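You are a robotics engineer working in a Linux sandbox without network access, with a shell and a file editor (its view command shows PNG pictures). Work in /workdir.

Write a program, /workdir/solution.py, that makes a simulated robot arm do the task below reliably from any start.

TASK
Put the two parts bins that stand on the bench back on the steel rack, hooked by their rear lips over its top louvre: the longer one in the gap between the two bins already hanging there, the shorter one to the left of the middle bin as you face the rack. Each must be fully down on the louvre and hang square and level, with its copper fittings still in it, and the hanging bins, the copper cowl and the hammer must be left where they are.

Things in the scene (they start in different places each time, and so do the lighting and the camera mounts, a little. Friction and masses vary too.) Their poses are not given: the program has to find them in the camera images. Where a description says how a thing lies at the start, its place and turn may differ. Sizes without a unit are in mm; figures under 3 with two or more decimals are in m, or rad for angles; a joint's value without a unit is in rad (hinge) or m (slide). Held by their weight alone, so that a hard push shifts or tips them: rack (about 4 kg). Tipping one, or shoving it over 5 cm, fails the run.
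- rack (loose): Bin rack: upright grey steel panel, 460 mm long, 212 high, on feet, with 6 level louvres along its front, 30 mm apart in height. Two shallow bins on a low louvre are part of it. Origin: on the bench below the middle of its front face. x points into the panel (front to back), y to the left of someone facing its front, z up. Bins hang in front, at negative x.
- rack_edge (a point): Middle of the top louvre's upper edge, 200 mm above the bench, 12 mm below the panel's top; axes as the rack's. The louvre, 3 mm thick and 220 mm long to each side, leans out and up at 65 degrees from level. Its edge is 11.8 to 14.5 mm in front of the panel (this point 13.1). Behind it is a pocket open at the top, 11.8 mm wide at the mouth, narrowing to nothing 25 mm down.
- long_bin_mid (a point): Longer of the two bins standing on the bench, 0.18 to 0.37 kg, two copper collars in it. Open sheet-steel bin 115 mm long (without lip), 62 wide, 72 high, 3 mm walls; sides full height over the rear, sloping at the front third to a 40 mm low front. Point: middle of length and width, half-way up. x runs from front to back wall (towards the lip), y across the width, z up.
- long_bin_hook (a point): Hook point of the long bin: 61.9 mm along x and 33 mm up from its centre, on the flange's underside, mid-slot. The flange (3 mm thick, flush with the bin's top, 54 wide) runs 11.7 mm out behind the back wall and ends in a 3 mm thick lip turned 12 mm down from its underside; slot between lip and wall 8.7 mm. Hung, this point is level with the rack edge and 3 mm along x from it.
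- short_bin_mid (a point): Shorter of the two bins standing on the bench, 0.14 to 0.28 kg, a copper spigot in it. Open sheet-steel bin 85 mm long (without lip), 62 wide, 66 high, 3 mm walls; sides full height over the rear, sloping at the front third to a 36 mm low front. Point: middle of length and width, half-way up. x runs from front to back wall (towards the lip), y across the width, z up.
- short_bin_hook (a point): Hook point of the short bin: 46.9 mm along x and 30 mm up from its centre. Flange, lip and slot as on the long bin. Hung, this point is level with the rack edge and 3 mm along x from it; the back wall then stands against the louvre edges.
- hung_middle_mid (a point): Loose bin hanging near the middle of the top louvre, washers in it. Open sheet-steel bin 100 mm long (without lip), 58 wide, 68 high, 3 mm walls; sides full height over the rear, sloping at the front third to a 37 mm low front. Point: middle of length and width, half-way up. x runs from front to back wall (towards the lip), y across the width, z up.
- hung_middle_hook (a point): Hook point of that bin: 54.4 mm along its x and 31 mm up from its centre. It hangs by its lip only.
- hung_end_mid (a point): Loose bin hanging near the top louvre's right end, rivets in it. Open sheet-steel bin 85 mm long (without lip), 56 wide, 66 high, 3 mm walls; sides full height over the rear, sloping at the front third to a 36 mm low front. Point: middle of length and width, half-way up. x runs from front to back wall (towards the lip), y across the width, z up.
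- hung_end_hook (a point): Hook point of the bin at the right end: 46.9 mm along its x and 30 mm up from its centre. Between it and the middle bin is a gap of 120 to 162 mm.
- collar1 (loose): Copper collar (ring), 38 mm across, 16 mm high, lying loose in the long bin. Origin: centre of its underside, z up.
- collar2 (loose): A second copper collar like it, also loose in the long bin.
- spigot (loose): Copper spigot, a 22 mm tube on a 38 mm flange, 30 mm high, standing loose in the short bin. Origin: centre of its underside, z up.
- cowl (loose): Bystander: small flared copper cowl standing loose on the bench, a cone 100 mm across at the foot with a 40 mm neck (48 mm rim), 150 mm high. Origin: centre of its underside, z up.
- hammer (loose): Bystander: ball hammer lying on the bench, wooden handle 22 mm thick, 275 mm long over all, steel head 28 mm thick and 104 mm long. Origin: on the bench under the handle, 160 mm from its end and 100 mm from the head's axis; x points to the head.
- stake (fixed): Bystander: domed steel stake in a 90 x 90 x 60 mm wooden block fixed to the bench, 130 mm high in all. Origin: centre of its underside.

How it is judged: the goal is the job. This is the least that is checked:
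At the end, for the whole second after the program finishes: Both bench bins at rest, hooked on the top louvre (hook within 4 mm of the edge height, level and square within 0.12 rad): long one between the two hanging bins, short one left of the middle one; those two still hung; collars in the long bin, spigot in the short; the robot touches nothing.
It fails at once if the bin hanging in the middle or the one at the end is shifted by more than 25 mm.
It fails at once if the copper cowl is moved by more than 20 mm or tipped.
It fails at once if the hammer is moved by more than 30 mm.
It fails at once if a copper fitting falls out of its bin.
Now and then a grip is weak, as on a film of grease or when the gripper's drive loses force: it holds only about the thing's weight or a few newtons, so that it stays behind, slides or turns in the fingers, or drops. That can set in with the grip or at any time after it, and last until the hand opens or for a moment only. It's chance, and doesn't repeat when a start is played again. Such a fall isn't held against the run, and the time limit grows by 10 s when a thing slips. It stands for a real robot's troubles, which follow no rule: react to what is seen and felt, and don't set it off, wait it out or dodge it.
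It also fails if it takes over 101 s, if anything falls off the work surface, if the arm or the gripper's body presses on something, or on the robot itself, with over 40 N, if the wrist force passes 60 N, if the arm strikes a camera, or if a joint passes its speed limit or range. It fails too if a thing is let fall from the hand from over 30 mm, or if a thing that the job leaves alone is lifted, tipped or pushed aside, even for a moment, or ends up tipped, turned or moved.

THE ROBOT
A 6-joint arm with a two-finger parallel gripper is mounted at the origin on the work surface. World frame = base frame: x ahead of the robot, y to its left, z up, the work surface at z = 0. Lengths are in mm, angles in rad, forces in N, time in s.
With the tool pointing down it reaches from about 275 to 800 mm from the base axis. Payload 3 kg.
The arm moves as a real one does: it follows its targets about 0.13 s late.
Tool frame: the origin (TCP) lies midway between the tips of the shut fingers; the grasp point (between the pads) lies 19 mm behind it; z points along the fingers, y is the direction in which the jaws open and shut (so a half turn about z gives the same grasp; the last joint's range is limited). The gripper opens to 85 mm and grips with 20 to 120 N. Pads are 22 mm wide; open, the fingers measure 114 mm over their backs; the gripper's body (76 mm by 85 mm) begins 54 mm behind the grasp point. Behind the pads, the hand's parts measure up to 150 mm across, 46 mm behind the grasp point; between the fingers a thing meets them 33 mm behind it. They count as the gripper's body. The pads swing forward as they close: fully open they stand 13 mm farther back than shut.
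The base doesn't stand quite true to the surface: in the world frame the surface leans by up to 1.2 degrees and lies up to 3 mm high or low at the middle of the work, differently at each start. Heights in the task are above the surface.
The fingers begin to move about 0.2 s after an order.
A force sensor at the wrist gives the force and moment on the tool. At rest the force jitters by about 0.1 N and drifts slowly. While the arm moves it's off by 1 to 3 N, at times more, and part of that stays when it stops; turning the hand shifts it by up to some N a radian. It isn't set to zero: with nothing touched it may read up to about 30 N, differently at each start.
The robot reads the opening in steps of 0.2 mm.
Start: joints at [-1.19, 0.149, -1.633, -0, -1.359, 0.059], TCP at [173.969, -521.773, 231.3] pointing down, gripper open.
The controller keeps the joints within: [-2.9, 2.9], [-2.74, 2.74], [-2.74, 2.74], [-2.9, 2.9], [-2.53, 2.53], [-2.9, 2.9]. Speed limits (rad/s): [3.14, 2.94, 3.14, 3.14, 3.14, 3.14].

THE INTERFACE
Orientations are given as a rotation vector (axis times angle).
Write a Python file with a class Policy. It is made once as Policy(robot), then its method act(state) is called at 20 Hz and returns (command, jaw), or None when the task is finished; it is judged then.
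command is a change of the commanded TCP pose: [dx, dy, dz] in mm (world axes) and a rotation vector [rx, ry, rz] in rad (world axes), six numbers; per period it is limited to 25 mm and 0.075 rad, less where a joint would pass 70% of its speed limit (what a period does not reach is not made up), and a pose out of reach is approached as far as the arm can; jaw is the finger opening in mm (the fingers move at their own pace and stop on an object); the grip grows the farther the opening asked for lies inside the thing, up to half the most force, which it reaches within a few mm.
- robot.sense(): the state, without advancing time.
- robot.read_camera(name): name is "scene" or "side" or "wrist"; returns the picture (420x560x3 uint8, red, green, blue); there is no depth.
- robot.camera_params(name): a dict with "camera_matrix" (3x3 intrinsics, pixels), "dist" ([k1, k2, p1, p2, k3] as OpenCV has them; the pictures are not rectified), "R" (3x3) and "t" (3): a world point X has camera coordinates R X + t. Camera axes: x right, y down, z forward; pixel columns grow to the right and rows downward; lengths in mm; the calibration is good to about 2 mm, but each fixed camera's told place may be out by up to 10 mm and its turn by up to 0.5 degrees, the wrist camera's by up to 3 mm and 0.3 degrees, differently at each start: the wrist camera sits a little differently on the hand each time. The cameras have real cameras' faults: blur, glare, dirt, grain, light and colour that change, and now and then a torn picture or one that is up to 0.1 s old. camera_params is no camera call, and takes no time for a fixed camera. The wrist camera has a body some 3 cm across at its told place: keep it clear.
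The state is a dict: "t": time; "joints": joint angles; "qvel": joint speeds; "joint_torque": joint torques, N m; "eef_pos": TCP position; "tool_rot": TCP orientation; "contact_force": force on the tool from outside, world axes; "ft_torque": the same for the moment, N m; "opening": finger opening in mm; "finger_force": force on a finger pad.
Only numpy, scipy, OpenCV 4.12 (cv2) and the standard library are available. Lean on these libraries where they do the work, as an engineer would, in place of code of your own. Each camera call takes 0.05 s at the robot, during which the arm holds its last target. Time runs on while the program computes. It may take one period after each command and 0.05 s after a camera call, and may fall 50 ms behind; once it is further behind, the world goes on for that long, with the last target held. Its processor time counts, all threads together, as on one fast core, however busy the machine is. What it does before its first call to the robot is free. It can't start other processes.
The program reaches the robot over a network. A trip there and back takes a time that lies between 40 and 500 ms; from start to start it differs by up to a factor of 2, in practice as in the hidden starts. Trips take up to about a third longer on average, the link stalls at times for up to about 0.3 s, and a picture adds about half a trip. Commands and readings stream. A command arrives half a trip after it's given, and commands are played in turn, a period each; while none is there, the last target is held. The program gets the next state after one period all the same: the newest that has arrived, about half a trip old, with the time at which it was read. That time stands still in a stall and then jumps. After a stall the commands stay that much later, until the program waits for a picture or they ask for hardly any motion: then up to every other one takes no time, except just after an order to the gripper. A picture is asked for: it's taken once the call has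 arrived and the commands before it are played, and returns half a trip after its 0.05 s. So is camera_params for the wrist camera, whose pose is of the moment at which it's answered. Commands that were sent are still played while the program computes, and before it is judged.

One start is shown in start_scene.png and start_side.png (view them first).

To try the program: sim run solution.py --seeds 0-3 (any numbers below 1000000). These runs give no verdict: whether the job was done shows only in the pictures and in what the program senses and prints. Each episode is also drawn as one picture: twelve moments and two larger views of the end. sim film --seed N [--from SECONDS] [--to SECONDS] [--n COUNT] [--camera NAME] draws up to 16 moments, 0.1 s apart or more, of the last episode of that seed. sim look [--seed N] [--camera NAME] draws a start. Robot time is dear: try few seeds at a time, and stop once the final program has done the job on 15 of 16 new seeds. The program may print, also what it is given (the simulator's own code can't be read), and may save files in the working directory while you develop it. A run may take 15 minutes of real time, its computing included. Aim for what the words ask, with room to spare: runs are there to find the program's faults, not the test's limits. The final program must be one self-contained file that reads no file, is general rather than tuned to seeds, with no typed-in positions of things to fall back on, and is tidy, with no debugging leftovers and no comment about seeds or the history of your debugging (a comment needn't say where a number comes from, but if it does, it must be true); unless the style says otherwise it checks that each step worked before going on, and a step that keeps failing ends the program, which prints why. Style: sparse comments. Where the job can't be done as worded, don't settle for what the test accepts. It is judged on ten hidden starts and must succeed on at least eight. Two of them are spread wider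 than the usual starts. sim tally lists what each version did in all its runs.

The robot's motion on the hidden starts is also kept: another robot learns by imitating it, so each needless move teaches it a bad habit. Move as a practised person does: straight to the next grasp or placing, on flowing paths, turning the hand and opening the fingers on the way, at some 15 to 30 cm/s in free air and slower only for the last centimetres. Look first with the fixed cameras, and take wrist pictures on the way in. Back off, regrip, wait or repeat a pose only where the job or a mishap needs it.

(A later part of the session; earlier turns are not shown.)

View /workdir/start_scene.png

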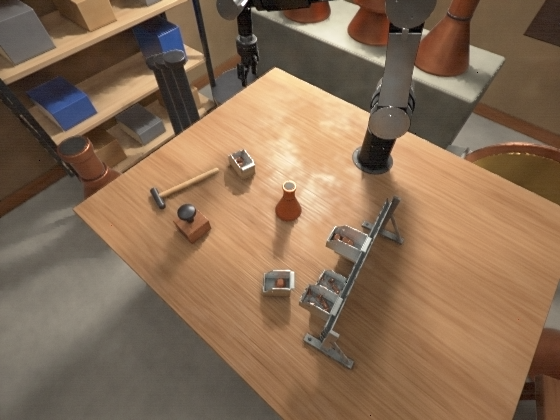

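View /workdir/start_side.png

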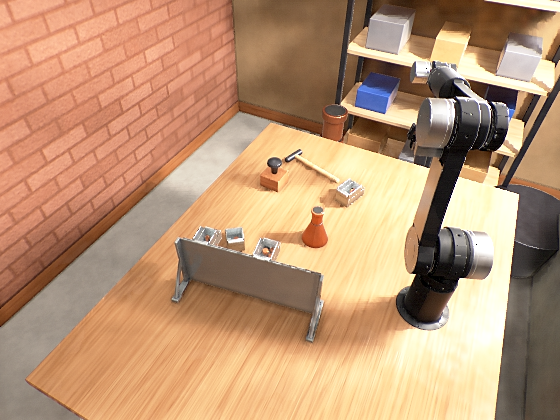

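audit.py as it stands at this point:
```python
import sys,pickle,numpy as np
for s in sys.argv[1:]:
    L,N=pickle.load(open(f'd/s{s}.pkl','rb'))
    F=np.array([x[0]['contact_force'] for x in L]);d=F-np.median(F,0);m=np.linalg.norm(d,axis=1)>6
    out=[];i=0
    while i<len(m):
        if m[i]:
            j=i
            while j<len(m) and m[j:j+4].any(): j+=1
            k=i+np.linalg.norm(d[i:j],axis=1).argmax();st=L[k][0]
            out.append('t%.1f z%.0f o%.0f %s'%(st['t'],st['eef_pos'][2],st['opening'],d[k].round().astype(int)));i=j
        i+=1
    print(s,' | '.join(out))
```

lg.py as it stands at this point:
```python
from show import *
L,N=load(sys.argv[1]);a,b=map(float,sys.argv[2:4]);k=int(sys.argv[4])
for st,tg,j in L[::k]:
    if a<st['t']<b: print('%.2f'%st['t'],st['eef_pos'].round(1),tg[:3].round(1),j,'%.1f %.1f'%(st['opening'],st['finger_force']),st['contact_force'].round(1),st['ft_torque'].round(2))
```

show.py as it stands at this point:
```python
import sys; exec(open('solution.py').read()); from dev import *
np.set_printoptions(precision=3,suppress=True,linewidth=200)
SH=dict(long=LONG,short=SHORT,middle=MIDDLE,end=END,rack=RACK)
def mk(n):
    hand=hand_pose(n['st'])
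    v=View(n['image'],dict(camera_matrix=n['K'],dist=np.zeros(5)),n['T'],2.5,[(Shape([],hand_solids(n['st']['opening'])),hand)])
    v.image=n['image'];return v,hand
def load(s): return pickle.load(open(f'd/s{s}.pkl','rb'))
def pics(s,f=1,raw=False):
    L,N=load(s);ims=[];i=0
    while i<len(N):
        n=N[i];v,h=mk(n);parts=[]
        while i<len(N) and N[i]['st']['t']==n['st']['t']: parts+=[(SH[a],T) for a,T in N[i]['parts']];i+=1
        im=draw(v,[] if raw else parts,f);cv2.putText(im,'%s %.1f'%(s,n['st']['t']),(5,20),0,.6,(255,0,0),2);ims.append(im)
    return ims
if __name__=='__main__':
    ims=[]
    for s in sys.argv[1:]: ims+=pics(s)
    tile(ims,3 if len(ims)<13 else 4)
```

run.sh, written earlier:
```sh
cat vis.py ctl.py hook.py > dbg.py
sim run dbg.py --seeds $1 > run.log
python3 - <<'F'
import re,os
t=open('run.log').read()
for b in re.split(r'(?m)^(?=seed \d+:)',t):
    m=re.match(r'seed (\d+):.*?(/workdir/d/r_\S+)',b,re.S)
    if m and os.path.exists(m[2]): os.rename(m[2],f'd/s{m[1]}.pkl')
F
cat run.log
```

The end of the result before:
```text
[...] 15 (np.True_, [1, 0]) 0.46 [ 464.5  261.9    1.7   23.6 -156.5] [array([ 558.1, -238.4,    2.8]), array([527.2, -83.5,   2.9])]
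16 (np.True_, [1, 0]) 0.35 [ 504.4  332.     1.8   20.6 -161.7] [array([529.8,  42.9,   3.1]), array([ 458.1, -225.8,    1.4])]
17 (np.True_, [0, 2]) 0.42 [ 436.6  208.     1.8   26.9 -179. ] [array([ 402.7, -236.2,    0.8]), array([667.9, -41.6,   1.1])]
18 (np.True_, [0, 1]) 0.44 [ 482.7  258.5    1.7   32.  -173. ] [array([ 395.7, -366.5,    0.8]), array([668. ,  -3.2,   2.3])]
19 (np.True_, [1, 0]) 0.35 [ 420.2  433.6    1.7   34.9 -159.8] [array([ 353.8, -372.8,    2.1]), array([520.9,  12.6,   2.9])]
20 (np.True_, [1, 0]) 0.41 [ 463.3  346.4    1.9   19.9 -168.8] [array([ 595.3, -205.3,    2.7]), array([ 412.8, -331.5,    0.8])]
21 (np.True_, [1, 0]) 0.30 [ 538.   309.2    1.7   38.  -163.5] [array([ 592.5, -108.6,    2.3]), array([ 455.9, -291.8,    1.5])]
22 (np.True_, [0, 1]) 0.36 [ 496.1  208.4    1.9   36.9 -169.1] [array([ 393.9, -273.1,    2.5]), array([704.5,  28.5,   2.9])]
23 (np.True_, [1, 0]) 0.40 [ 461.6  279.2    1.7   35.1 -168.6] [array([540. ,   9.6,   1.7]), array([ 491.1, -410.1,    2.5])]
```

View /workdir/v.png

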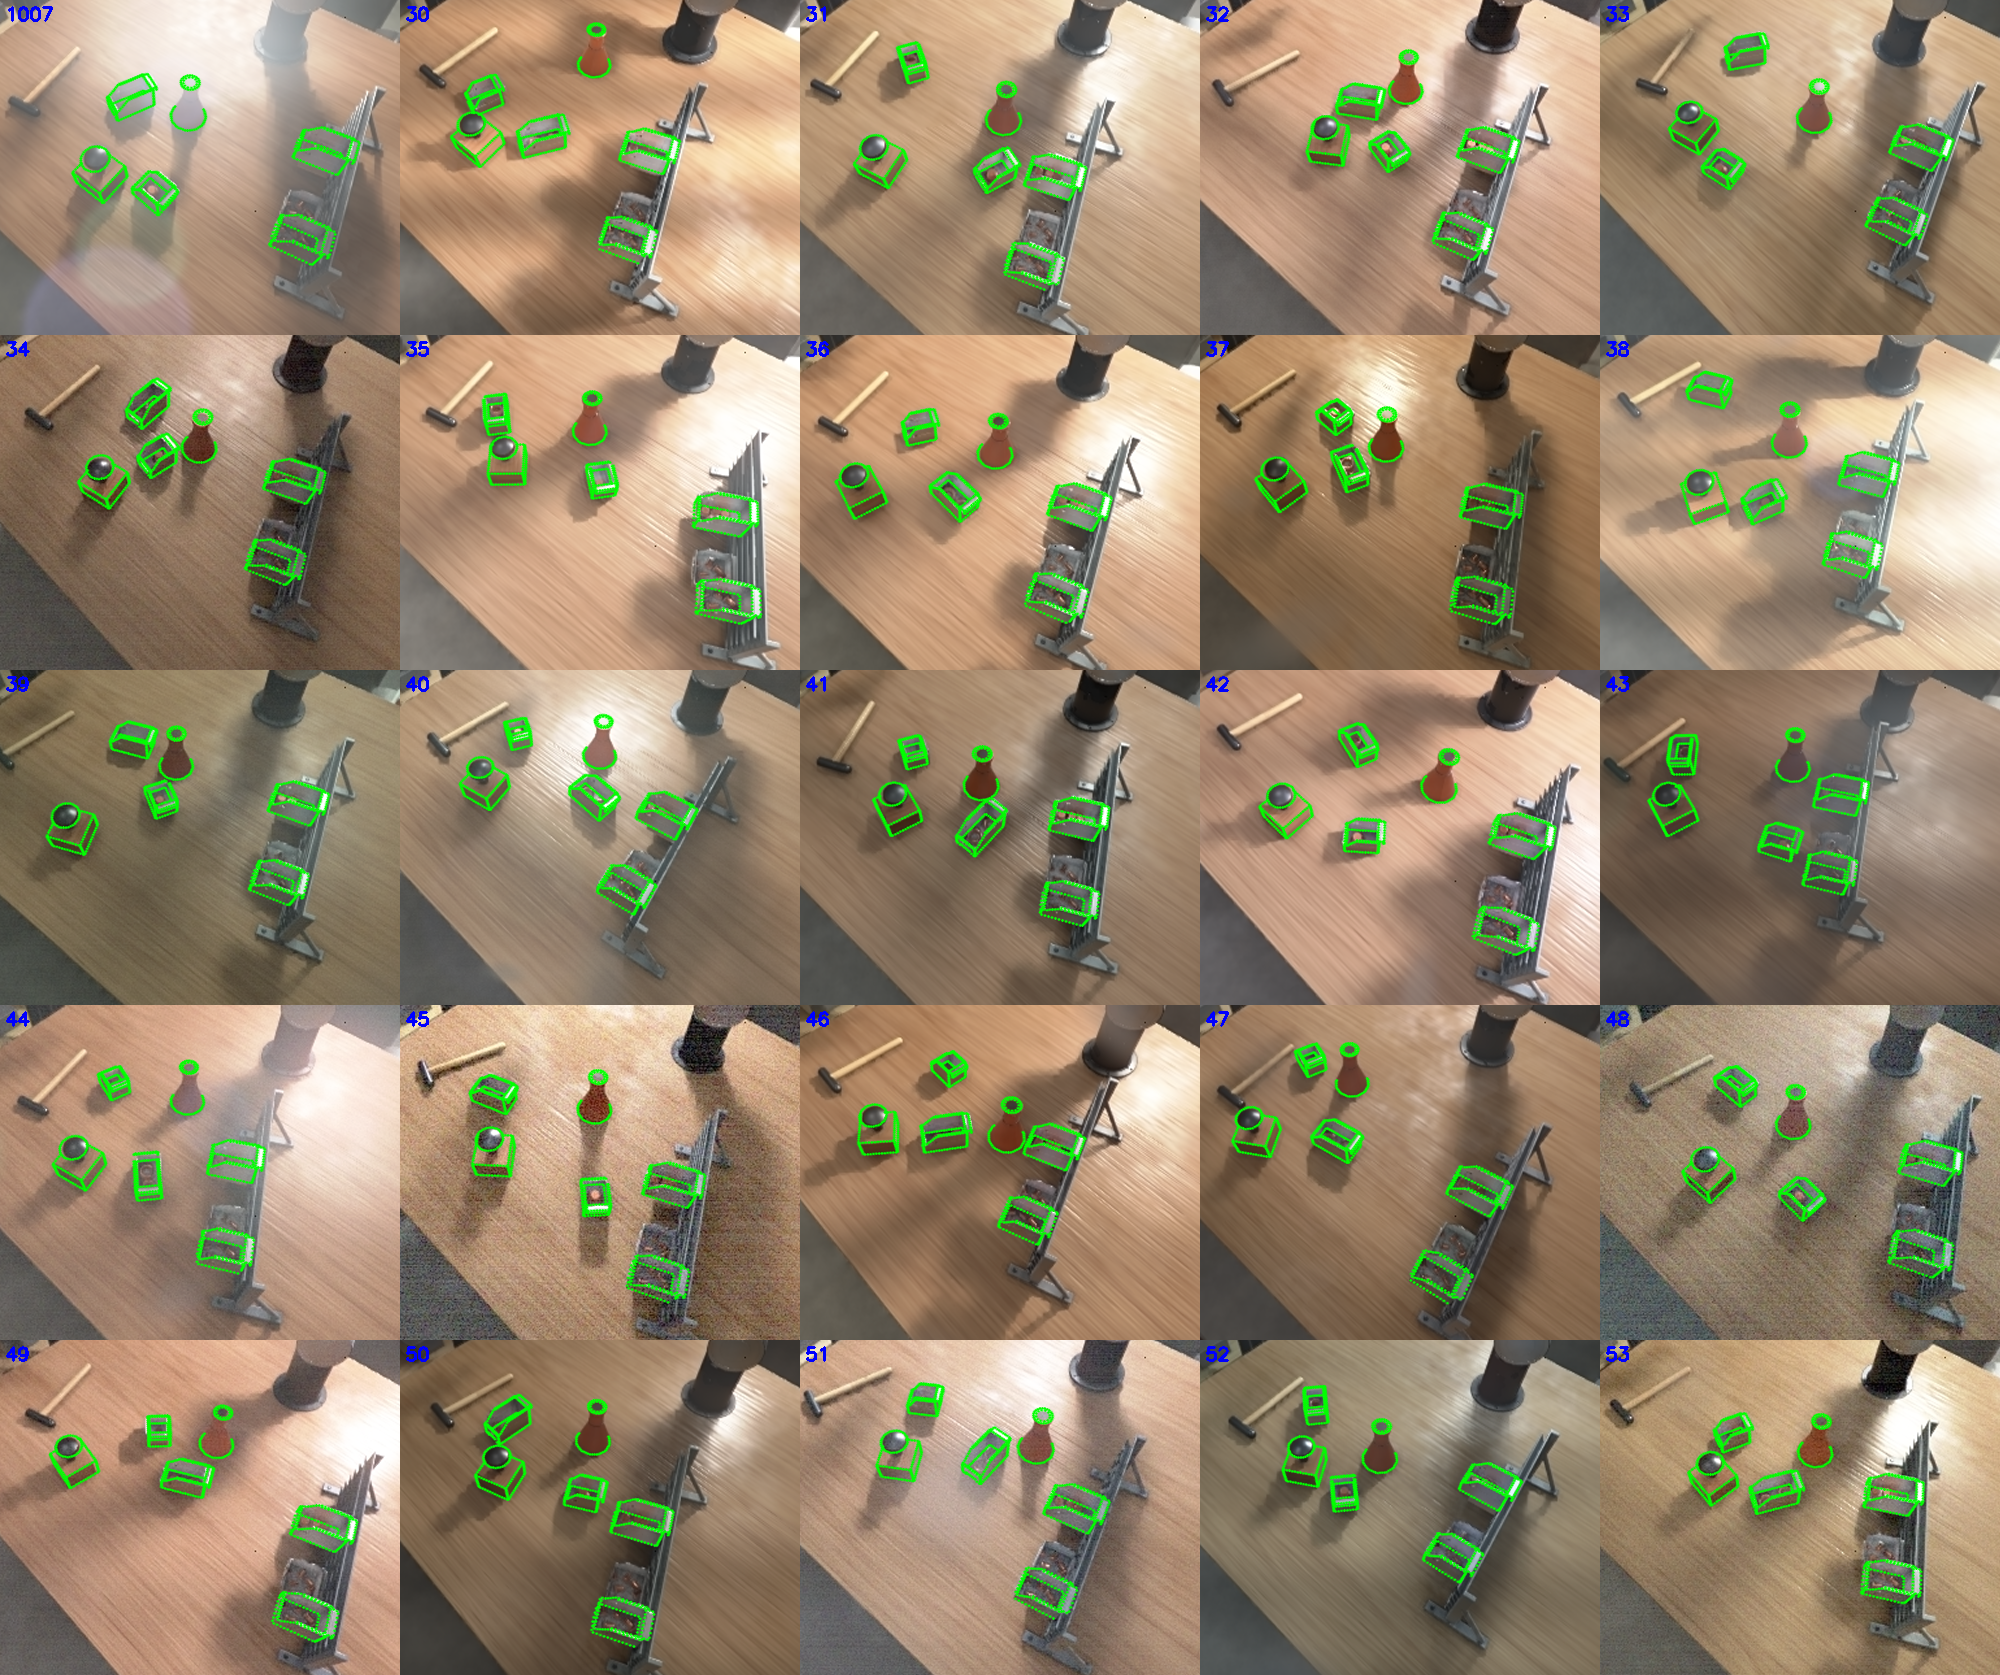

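```bash
cd /workdir && cat run.sh; for s in 43 31 46; do bash run.sh $s; done; python3 audit.py 43 31 46
```

```text
cat solution.py hook.py > dbg.py
sim run dbg.py --seeds $1 > run.log
python3 - <<'F'
import re,os
t=open('run.log').read()
for b in re.split(r'(?m)^(?=seed \d+:)',t):
    m=re.match(r'seed (\d+):.*?(/workdir/d/r_\S+)',b,re.S)
    if m and os.path.exists(m[2]): os.rename(m[2],f'd/s{m[1]}.pkl')
F
cat run.log
seed 43: ran (35.08 s, 4.22 s of it while the program computed)
  peaks (forces smoothed over 0.04 s; joint_speed as a share of its limit): {'wrist_N': 17.71, 'joint_speed': 0.33}
  printed:
    /workdir/d/r_1799226427433637480.pkl
    6.7 stand 0.9297571648423293 [ 533.669 -374.655    1.498    0.702   -0.      -0.004] long [ 530.977 -380.498    0.       0.676    0.       0.   ]
    13.3 held 0.7308998161147305 [ -7.446   0.987 -32.789  -0.001   0.003  -0.001]
    13.3 rack 0.6982100205913935 [ 452.282  152.051   -0.11     1.986    0.005   -0.007   23.592 -168.857] [455.899 140.587 199.952]
    15.3 held 0.7321011986054622 [ -7.391   0.989 -32.954  -0.001   0.003  -0.002]
    15.3 rack 0.6015522530679177 [ 452.053  151.629    0.603    1.986    0.005   -0.007   23.592 -168.857] [455.663 140.163 200.664]
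    seat True 66.49213828146458 [-0.44  -0.181 -1.366  0.001  0.002 -0.001]
    19.7 rack 0.6679001487635331 [ 451.043  151.455    0.022    1.987    0.006   -0.002   24.442 -168.77 ] [455.479 140.406 200.09 ]
    The long bin hangs: hook +0.8 mm from the edge height, square and level within 0.007 rad.
    21.8 stand 0.995892836164734 [582.857   9.955   1.703   1.983   0.012  -0.005] short [585.748  17.927   0.      1.916   0.      0.   ]
    27.8 held 0.7721949626769449 [-16.367   1.285 -26.99   -0.001   0.216  -0.   ]
    27.8 rack 0.7706450073522335 [ 449.749  153.136   -2.26     1.989    0.006   -0.002   24.442 -168.77 ] [454.2   142.093 197.808]
    29.7 held 0.7680416183436657 [-16.424   1.281 -26.95   -0.      0.217  -0.   ]
    29.7 rack 0.724807141483997 [ 452.29   150.667   -0.678    1.987    0.006   -0.002   24.442 -168.77 ] [456.727 139.619 199.39 ]
    seat True 65.47451754100621 [-0.302 -0.116  0.43   0.     0.001 -0.   ]
    33.5 rack 0.7718956705412516 [ 452.838  149.443    0.037    1.985    0.011   -0.005   25.073 -168.77 ] [456.374 139.117 200.162]
    The short bin hangs: hook +0.7 mm from the edge height, square and level within 0.007 rad.
seed 43 drawn, picture: /workdir/pics/film_90_43.png
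1 run
seed 31: ran (46.9 s, 4.33 s of it while the program computed)
  peaks (forces smoothed over 0.04 s; joint_speed as a share of its limit): {'wrist_N': 20.18, 'joint_speed': 0.37}
  printed:
    /workdir/d/r_1799226475374634270.pkl
    5.9 stand 0.9480575475905847 [ 416.292 -362.509   -5.657    0.941   -0.011   -0.007] long [ 416.172 -368.464    0.       0.987    0.       0.   ]
    13.0 held 0.7396531655623262 [ -7.155   3.499 -37.067  -0.005  -0.021   0.   ]
    13.0 rack 0.7437611914690981 [ 549.504  251.816    2.379    1.859   -0.006   -0.018   20.393 -172.115] [550.112 237.171 202.265]
    14.8 held 0.7850474201057638 [ -6.984   3.546 -37.418  -0.006  -0.024  -0.001]
    14.8 rack 0.6615060080275459 [ 550.193  251.774    3.262    1.858   -0.006   -0.018   20.393 -172.115] [550.79  237.129 203.148]
    seat True 66.89884543418884 [-0.154 -0.275 -0.63   0.     0.001 -0.001]
    19.0 rack 0.7344464311643505 [ 549.173  251.998    3.364    1.858   -0.008   -0.019   20.117 -172.179] [549.671 236.981 203.222]
    The long bin hangs: hook +0.4 mm from the edge height, square and level within 0.003 rad.
    21.3 stand 0.9465723538218768 [564.91   46.294  -0.021   2.717   0.012  -0.01 ] short [560.012  50.629   0.      2.734   0.      0.   ]
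    26.6 held 0.9336832483488703 [ -6.494   3.527 -27.208  -0.004   0.022   0.   ]
    26.6 rack 0.7438027696901633 [ 548.545  254.469   -1.727    1.854   -0.008   -0.019   20.117 -172.179] [548.978 239.45  198.131]
    28.2 held 0.8784123542719261 [ -6.436   3.585 -27.338  -0.006   0.019   0.001]
    28.2 rack 0.6959235496184456 [ 550.519  251.589    1.385    1.856   -0.008   -0.019   20.117 -172.179] [550.975 236.57  201.243]
    33.0 held 0.8564329727415656 [ -3.192   3.525 -18.862  -0.006  -0.072   0.002]
    seat True 25.600906116887927 [-3.484 -0.082  3.999  0.    -0.091  0.001]
    35.1 rack 0.7256443142972571 [ 550.903  250.622    3.265    1.859   -0.004   -0.018   22.191 -172.179] [551.434 236.359 203.178]
    The short bin is not fully down on the louvre.
    36.2 stand 0.8469638408876359 [451.051 165.08  134.725   1.86   -0.101  -0.015] short [451.685 164.663 136.6     1.861  -0.1    -0.015]
    39.7 held 0.8754542990053344 [ -4.819   3.52  -29.664  -0.006  -0.136   0.001]
    39.7 rack 0.7042166556705208 [ 551.087  251.879    3.676    1.858   -0.004   -0.018   22.191 -172.179] [551.603 237.616 203.589]
    41.2 held 0.8706725028136659 [ -4.788   3.52  -29.618  -0.006  -0.134   0.001]
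    41.2 rack 0.6750235621776018 [ 550.972  251.8      2.663    1.856   -0.004   -0.018   22.191 -172.179] [551.462 237.536 202.576]
    seat True 68.15155699616298 [-0.205 -0.216 -0.715 -0.     0.    -0.001]
    45.4 rack 0.7287737555804942 [ 550.043  251.349    1.918    1.851    0.001   -0.026   20.363 -172.179] [548.671 237.605 201.863]
    The short bin hangs: hook +2.2 mm from the edge height, square and level within 0.012 rad.
seed 31 drawn, picture: /workdir/pics/film_91_31.png
1 run
seed 46: ran (31.99 s, 3.82 s of it while the program computed)
  peaks (forces smoothed over 0.04 s; joint_speed as a share of its limit): {'wrist_N': 26.69, 'joint_speed': 0.31}
  printed:
    /workdir/d/r_1799226561864894213.pkl
    6.4 stand 0.9054553369170053 [ 572.888 -142.699   -1.574    2.555    0.008    0.003] long [ 577.11  -135.752    0.       2.531    0.       0.   ]
    12.0 held 0.7260243127341801 [ -5.848   1.437 -34.084  -0.002   0.01    0.   ]
    12.0 rack 0.6548630389784514 [ 471.685  178.61    -6.497    1.912    0.009   -0.007   20.238 -162.525] [474.049 167.506 193.603]
    13.8 held 0.734686199637597 [ -5.926   1.505 -34.096  -0.002   0.012   0.   ]
    13.8 rack 0.5705997531023197 [ 471.765  176.241   -3.75     1.913    0.009   -0.007   20.238 -162.525] [474.143 165.14  196.35 ]
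    seat True 66.27062849700451 [ 0.494 -0.231 -1.743  0.     0.    -0.001]
    17.9 rack 0.6721616934267906 [ 470.94   175.915   -5.056    1.914    0.012   -0.003   20.875 -163.254] [473.949 165.834 195.089]
    The long bin hangs: hook +0.6 mm from the edge height, square and level within 0.007 rad.
    20.8 stand 0.9505207016111162 [ 405.021 -305.115   -0.143    1.485    0.01    -0.017] short [ 404.4   -305.661    0.       1.489    0.       0.   ]
    26.1 held 0.9565509359687343 [ -5.061   0.976 -27.618  -0.003   0.024  -0.002]
    26.1 rack 0.6991917126072665 [ 471.232  176.635   -6.648    1.913    0.012   -0.003   20.875 -163.254] [474.229 166.551 193.498]
    27.6 held 0.9191994121977403 [ -5.06    0.938 -27.58   -0.004   0.023  -0.002]
    27.6 rack 0.6911884409130175 [ 471.421  176.665   -5.39     1.914    0.012   -0.003   20.875 -163.254] [474.424 166.583 194.756]
    seat True 74.62189435958862 [-0.947 -0.035  3.538 -0.     0.001 -0.   ]
    30.5 rack 0.6982337520129244 [ 472.59   175.62    -3.715    1.915    0.016   -0.006   22.619 -163.254] [474.877 165.971 196.461]
    The short bin hangs: hook -0.1 mm from the edge height, square and level within 0.009 rad.
seed 46 drawn, picture: /workdir/pics/film_92_46.png
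1 run
43 t8.8 z37 o61 [ 3 -2 13] | t18.5 z163 o61 [-6  1 17] | t24.5 z31 o61 [ 2 -1 20] | t32.1 z166 o61 [-5  2 18]
31 t8.2 z30 o61 [ 3 -3 11] | t9.4 z96 o61 [ 2 -2 -6] | t17.6 z171 o61 [-6  4 11] | t23.4 z30 o61 [ 2  0 12] | t38.0 z164 o62 [11  5 12] | t44.0 z165 o61 [-7 -1 19]
46 t8.6 z34 o61 [-7  6 28] | t16.6 z160 o61 [-3  3 10] | t29.2 z162 o61 [-5 -6 27]
```

View /workdir/pics/film_91_31.png

```bash
cd /workdir && python3 lg.py 31 28 46 0.25; python3 show.py 31
```

View /workdir/v.png

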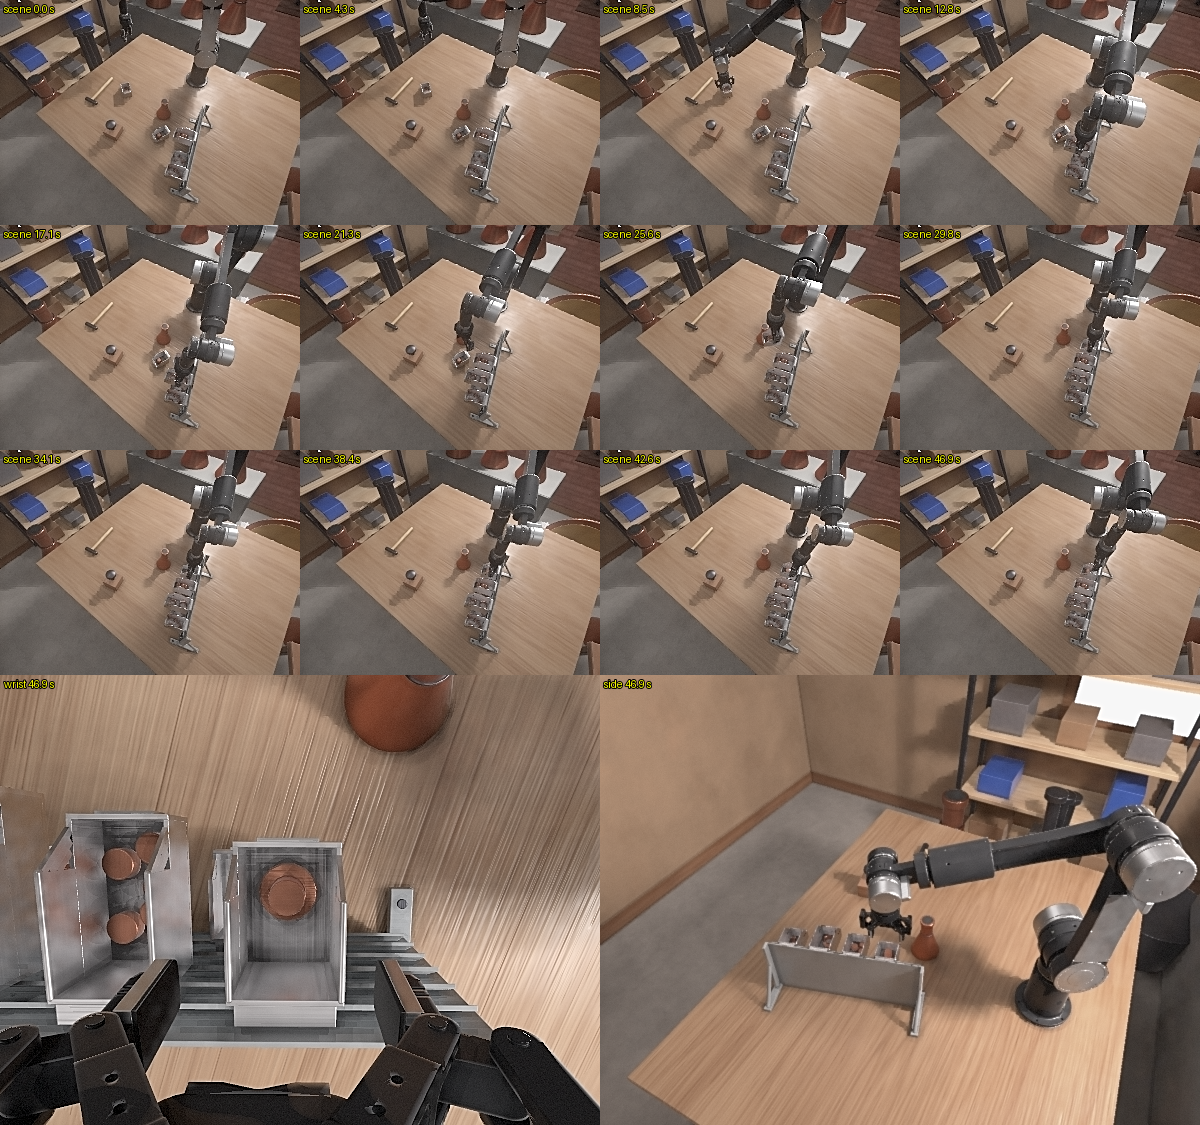

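```text
Traceback (most recent call last):
  File "/workdir/lg.py", line 2, in <module>
    L,N=load(sys.argv[1]);a,b=map(float,sys.argv[2:4]);k=int(sys.argv[4])
                                                         ~~~^^^^^^^^^^^^^
ValueError: invalid literal for int() with base 10: '0.25'
```

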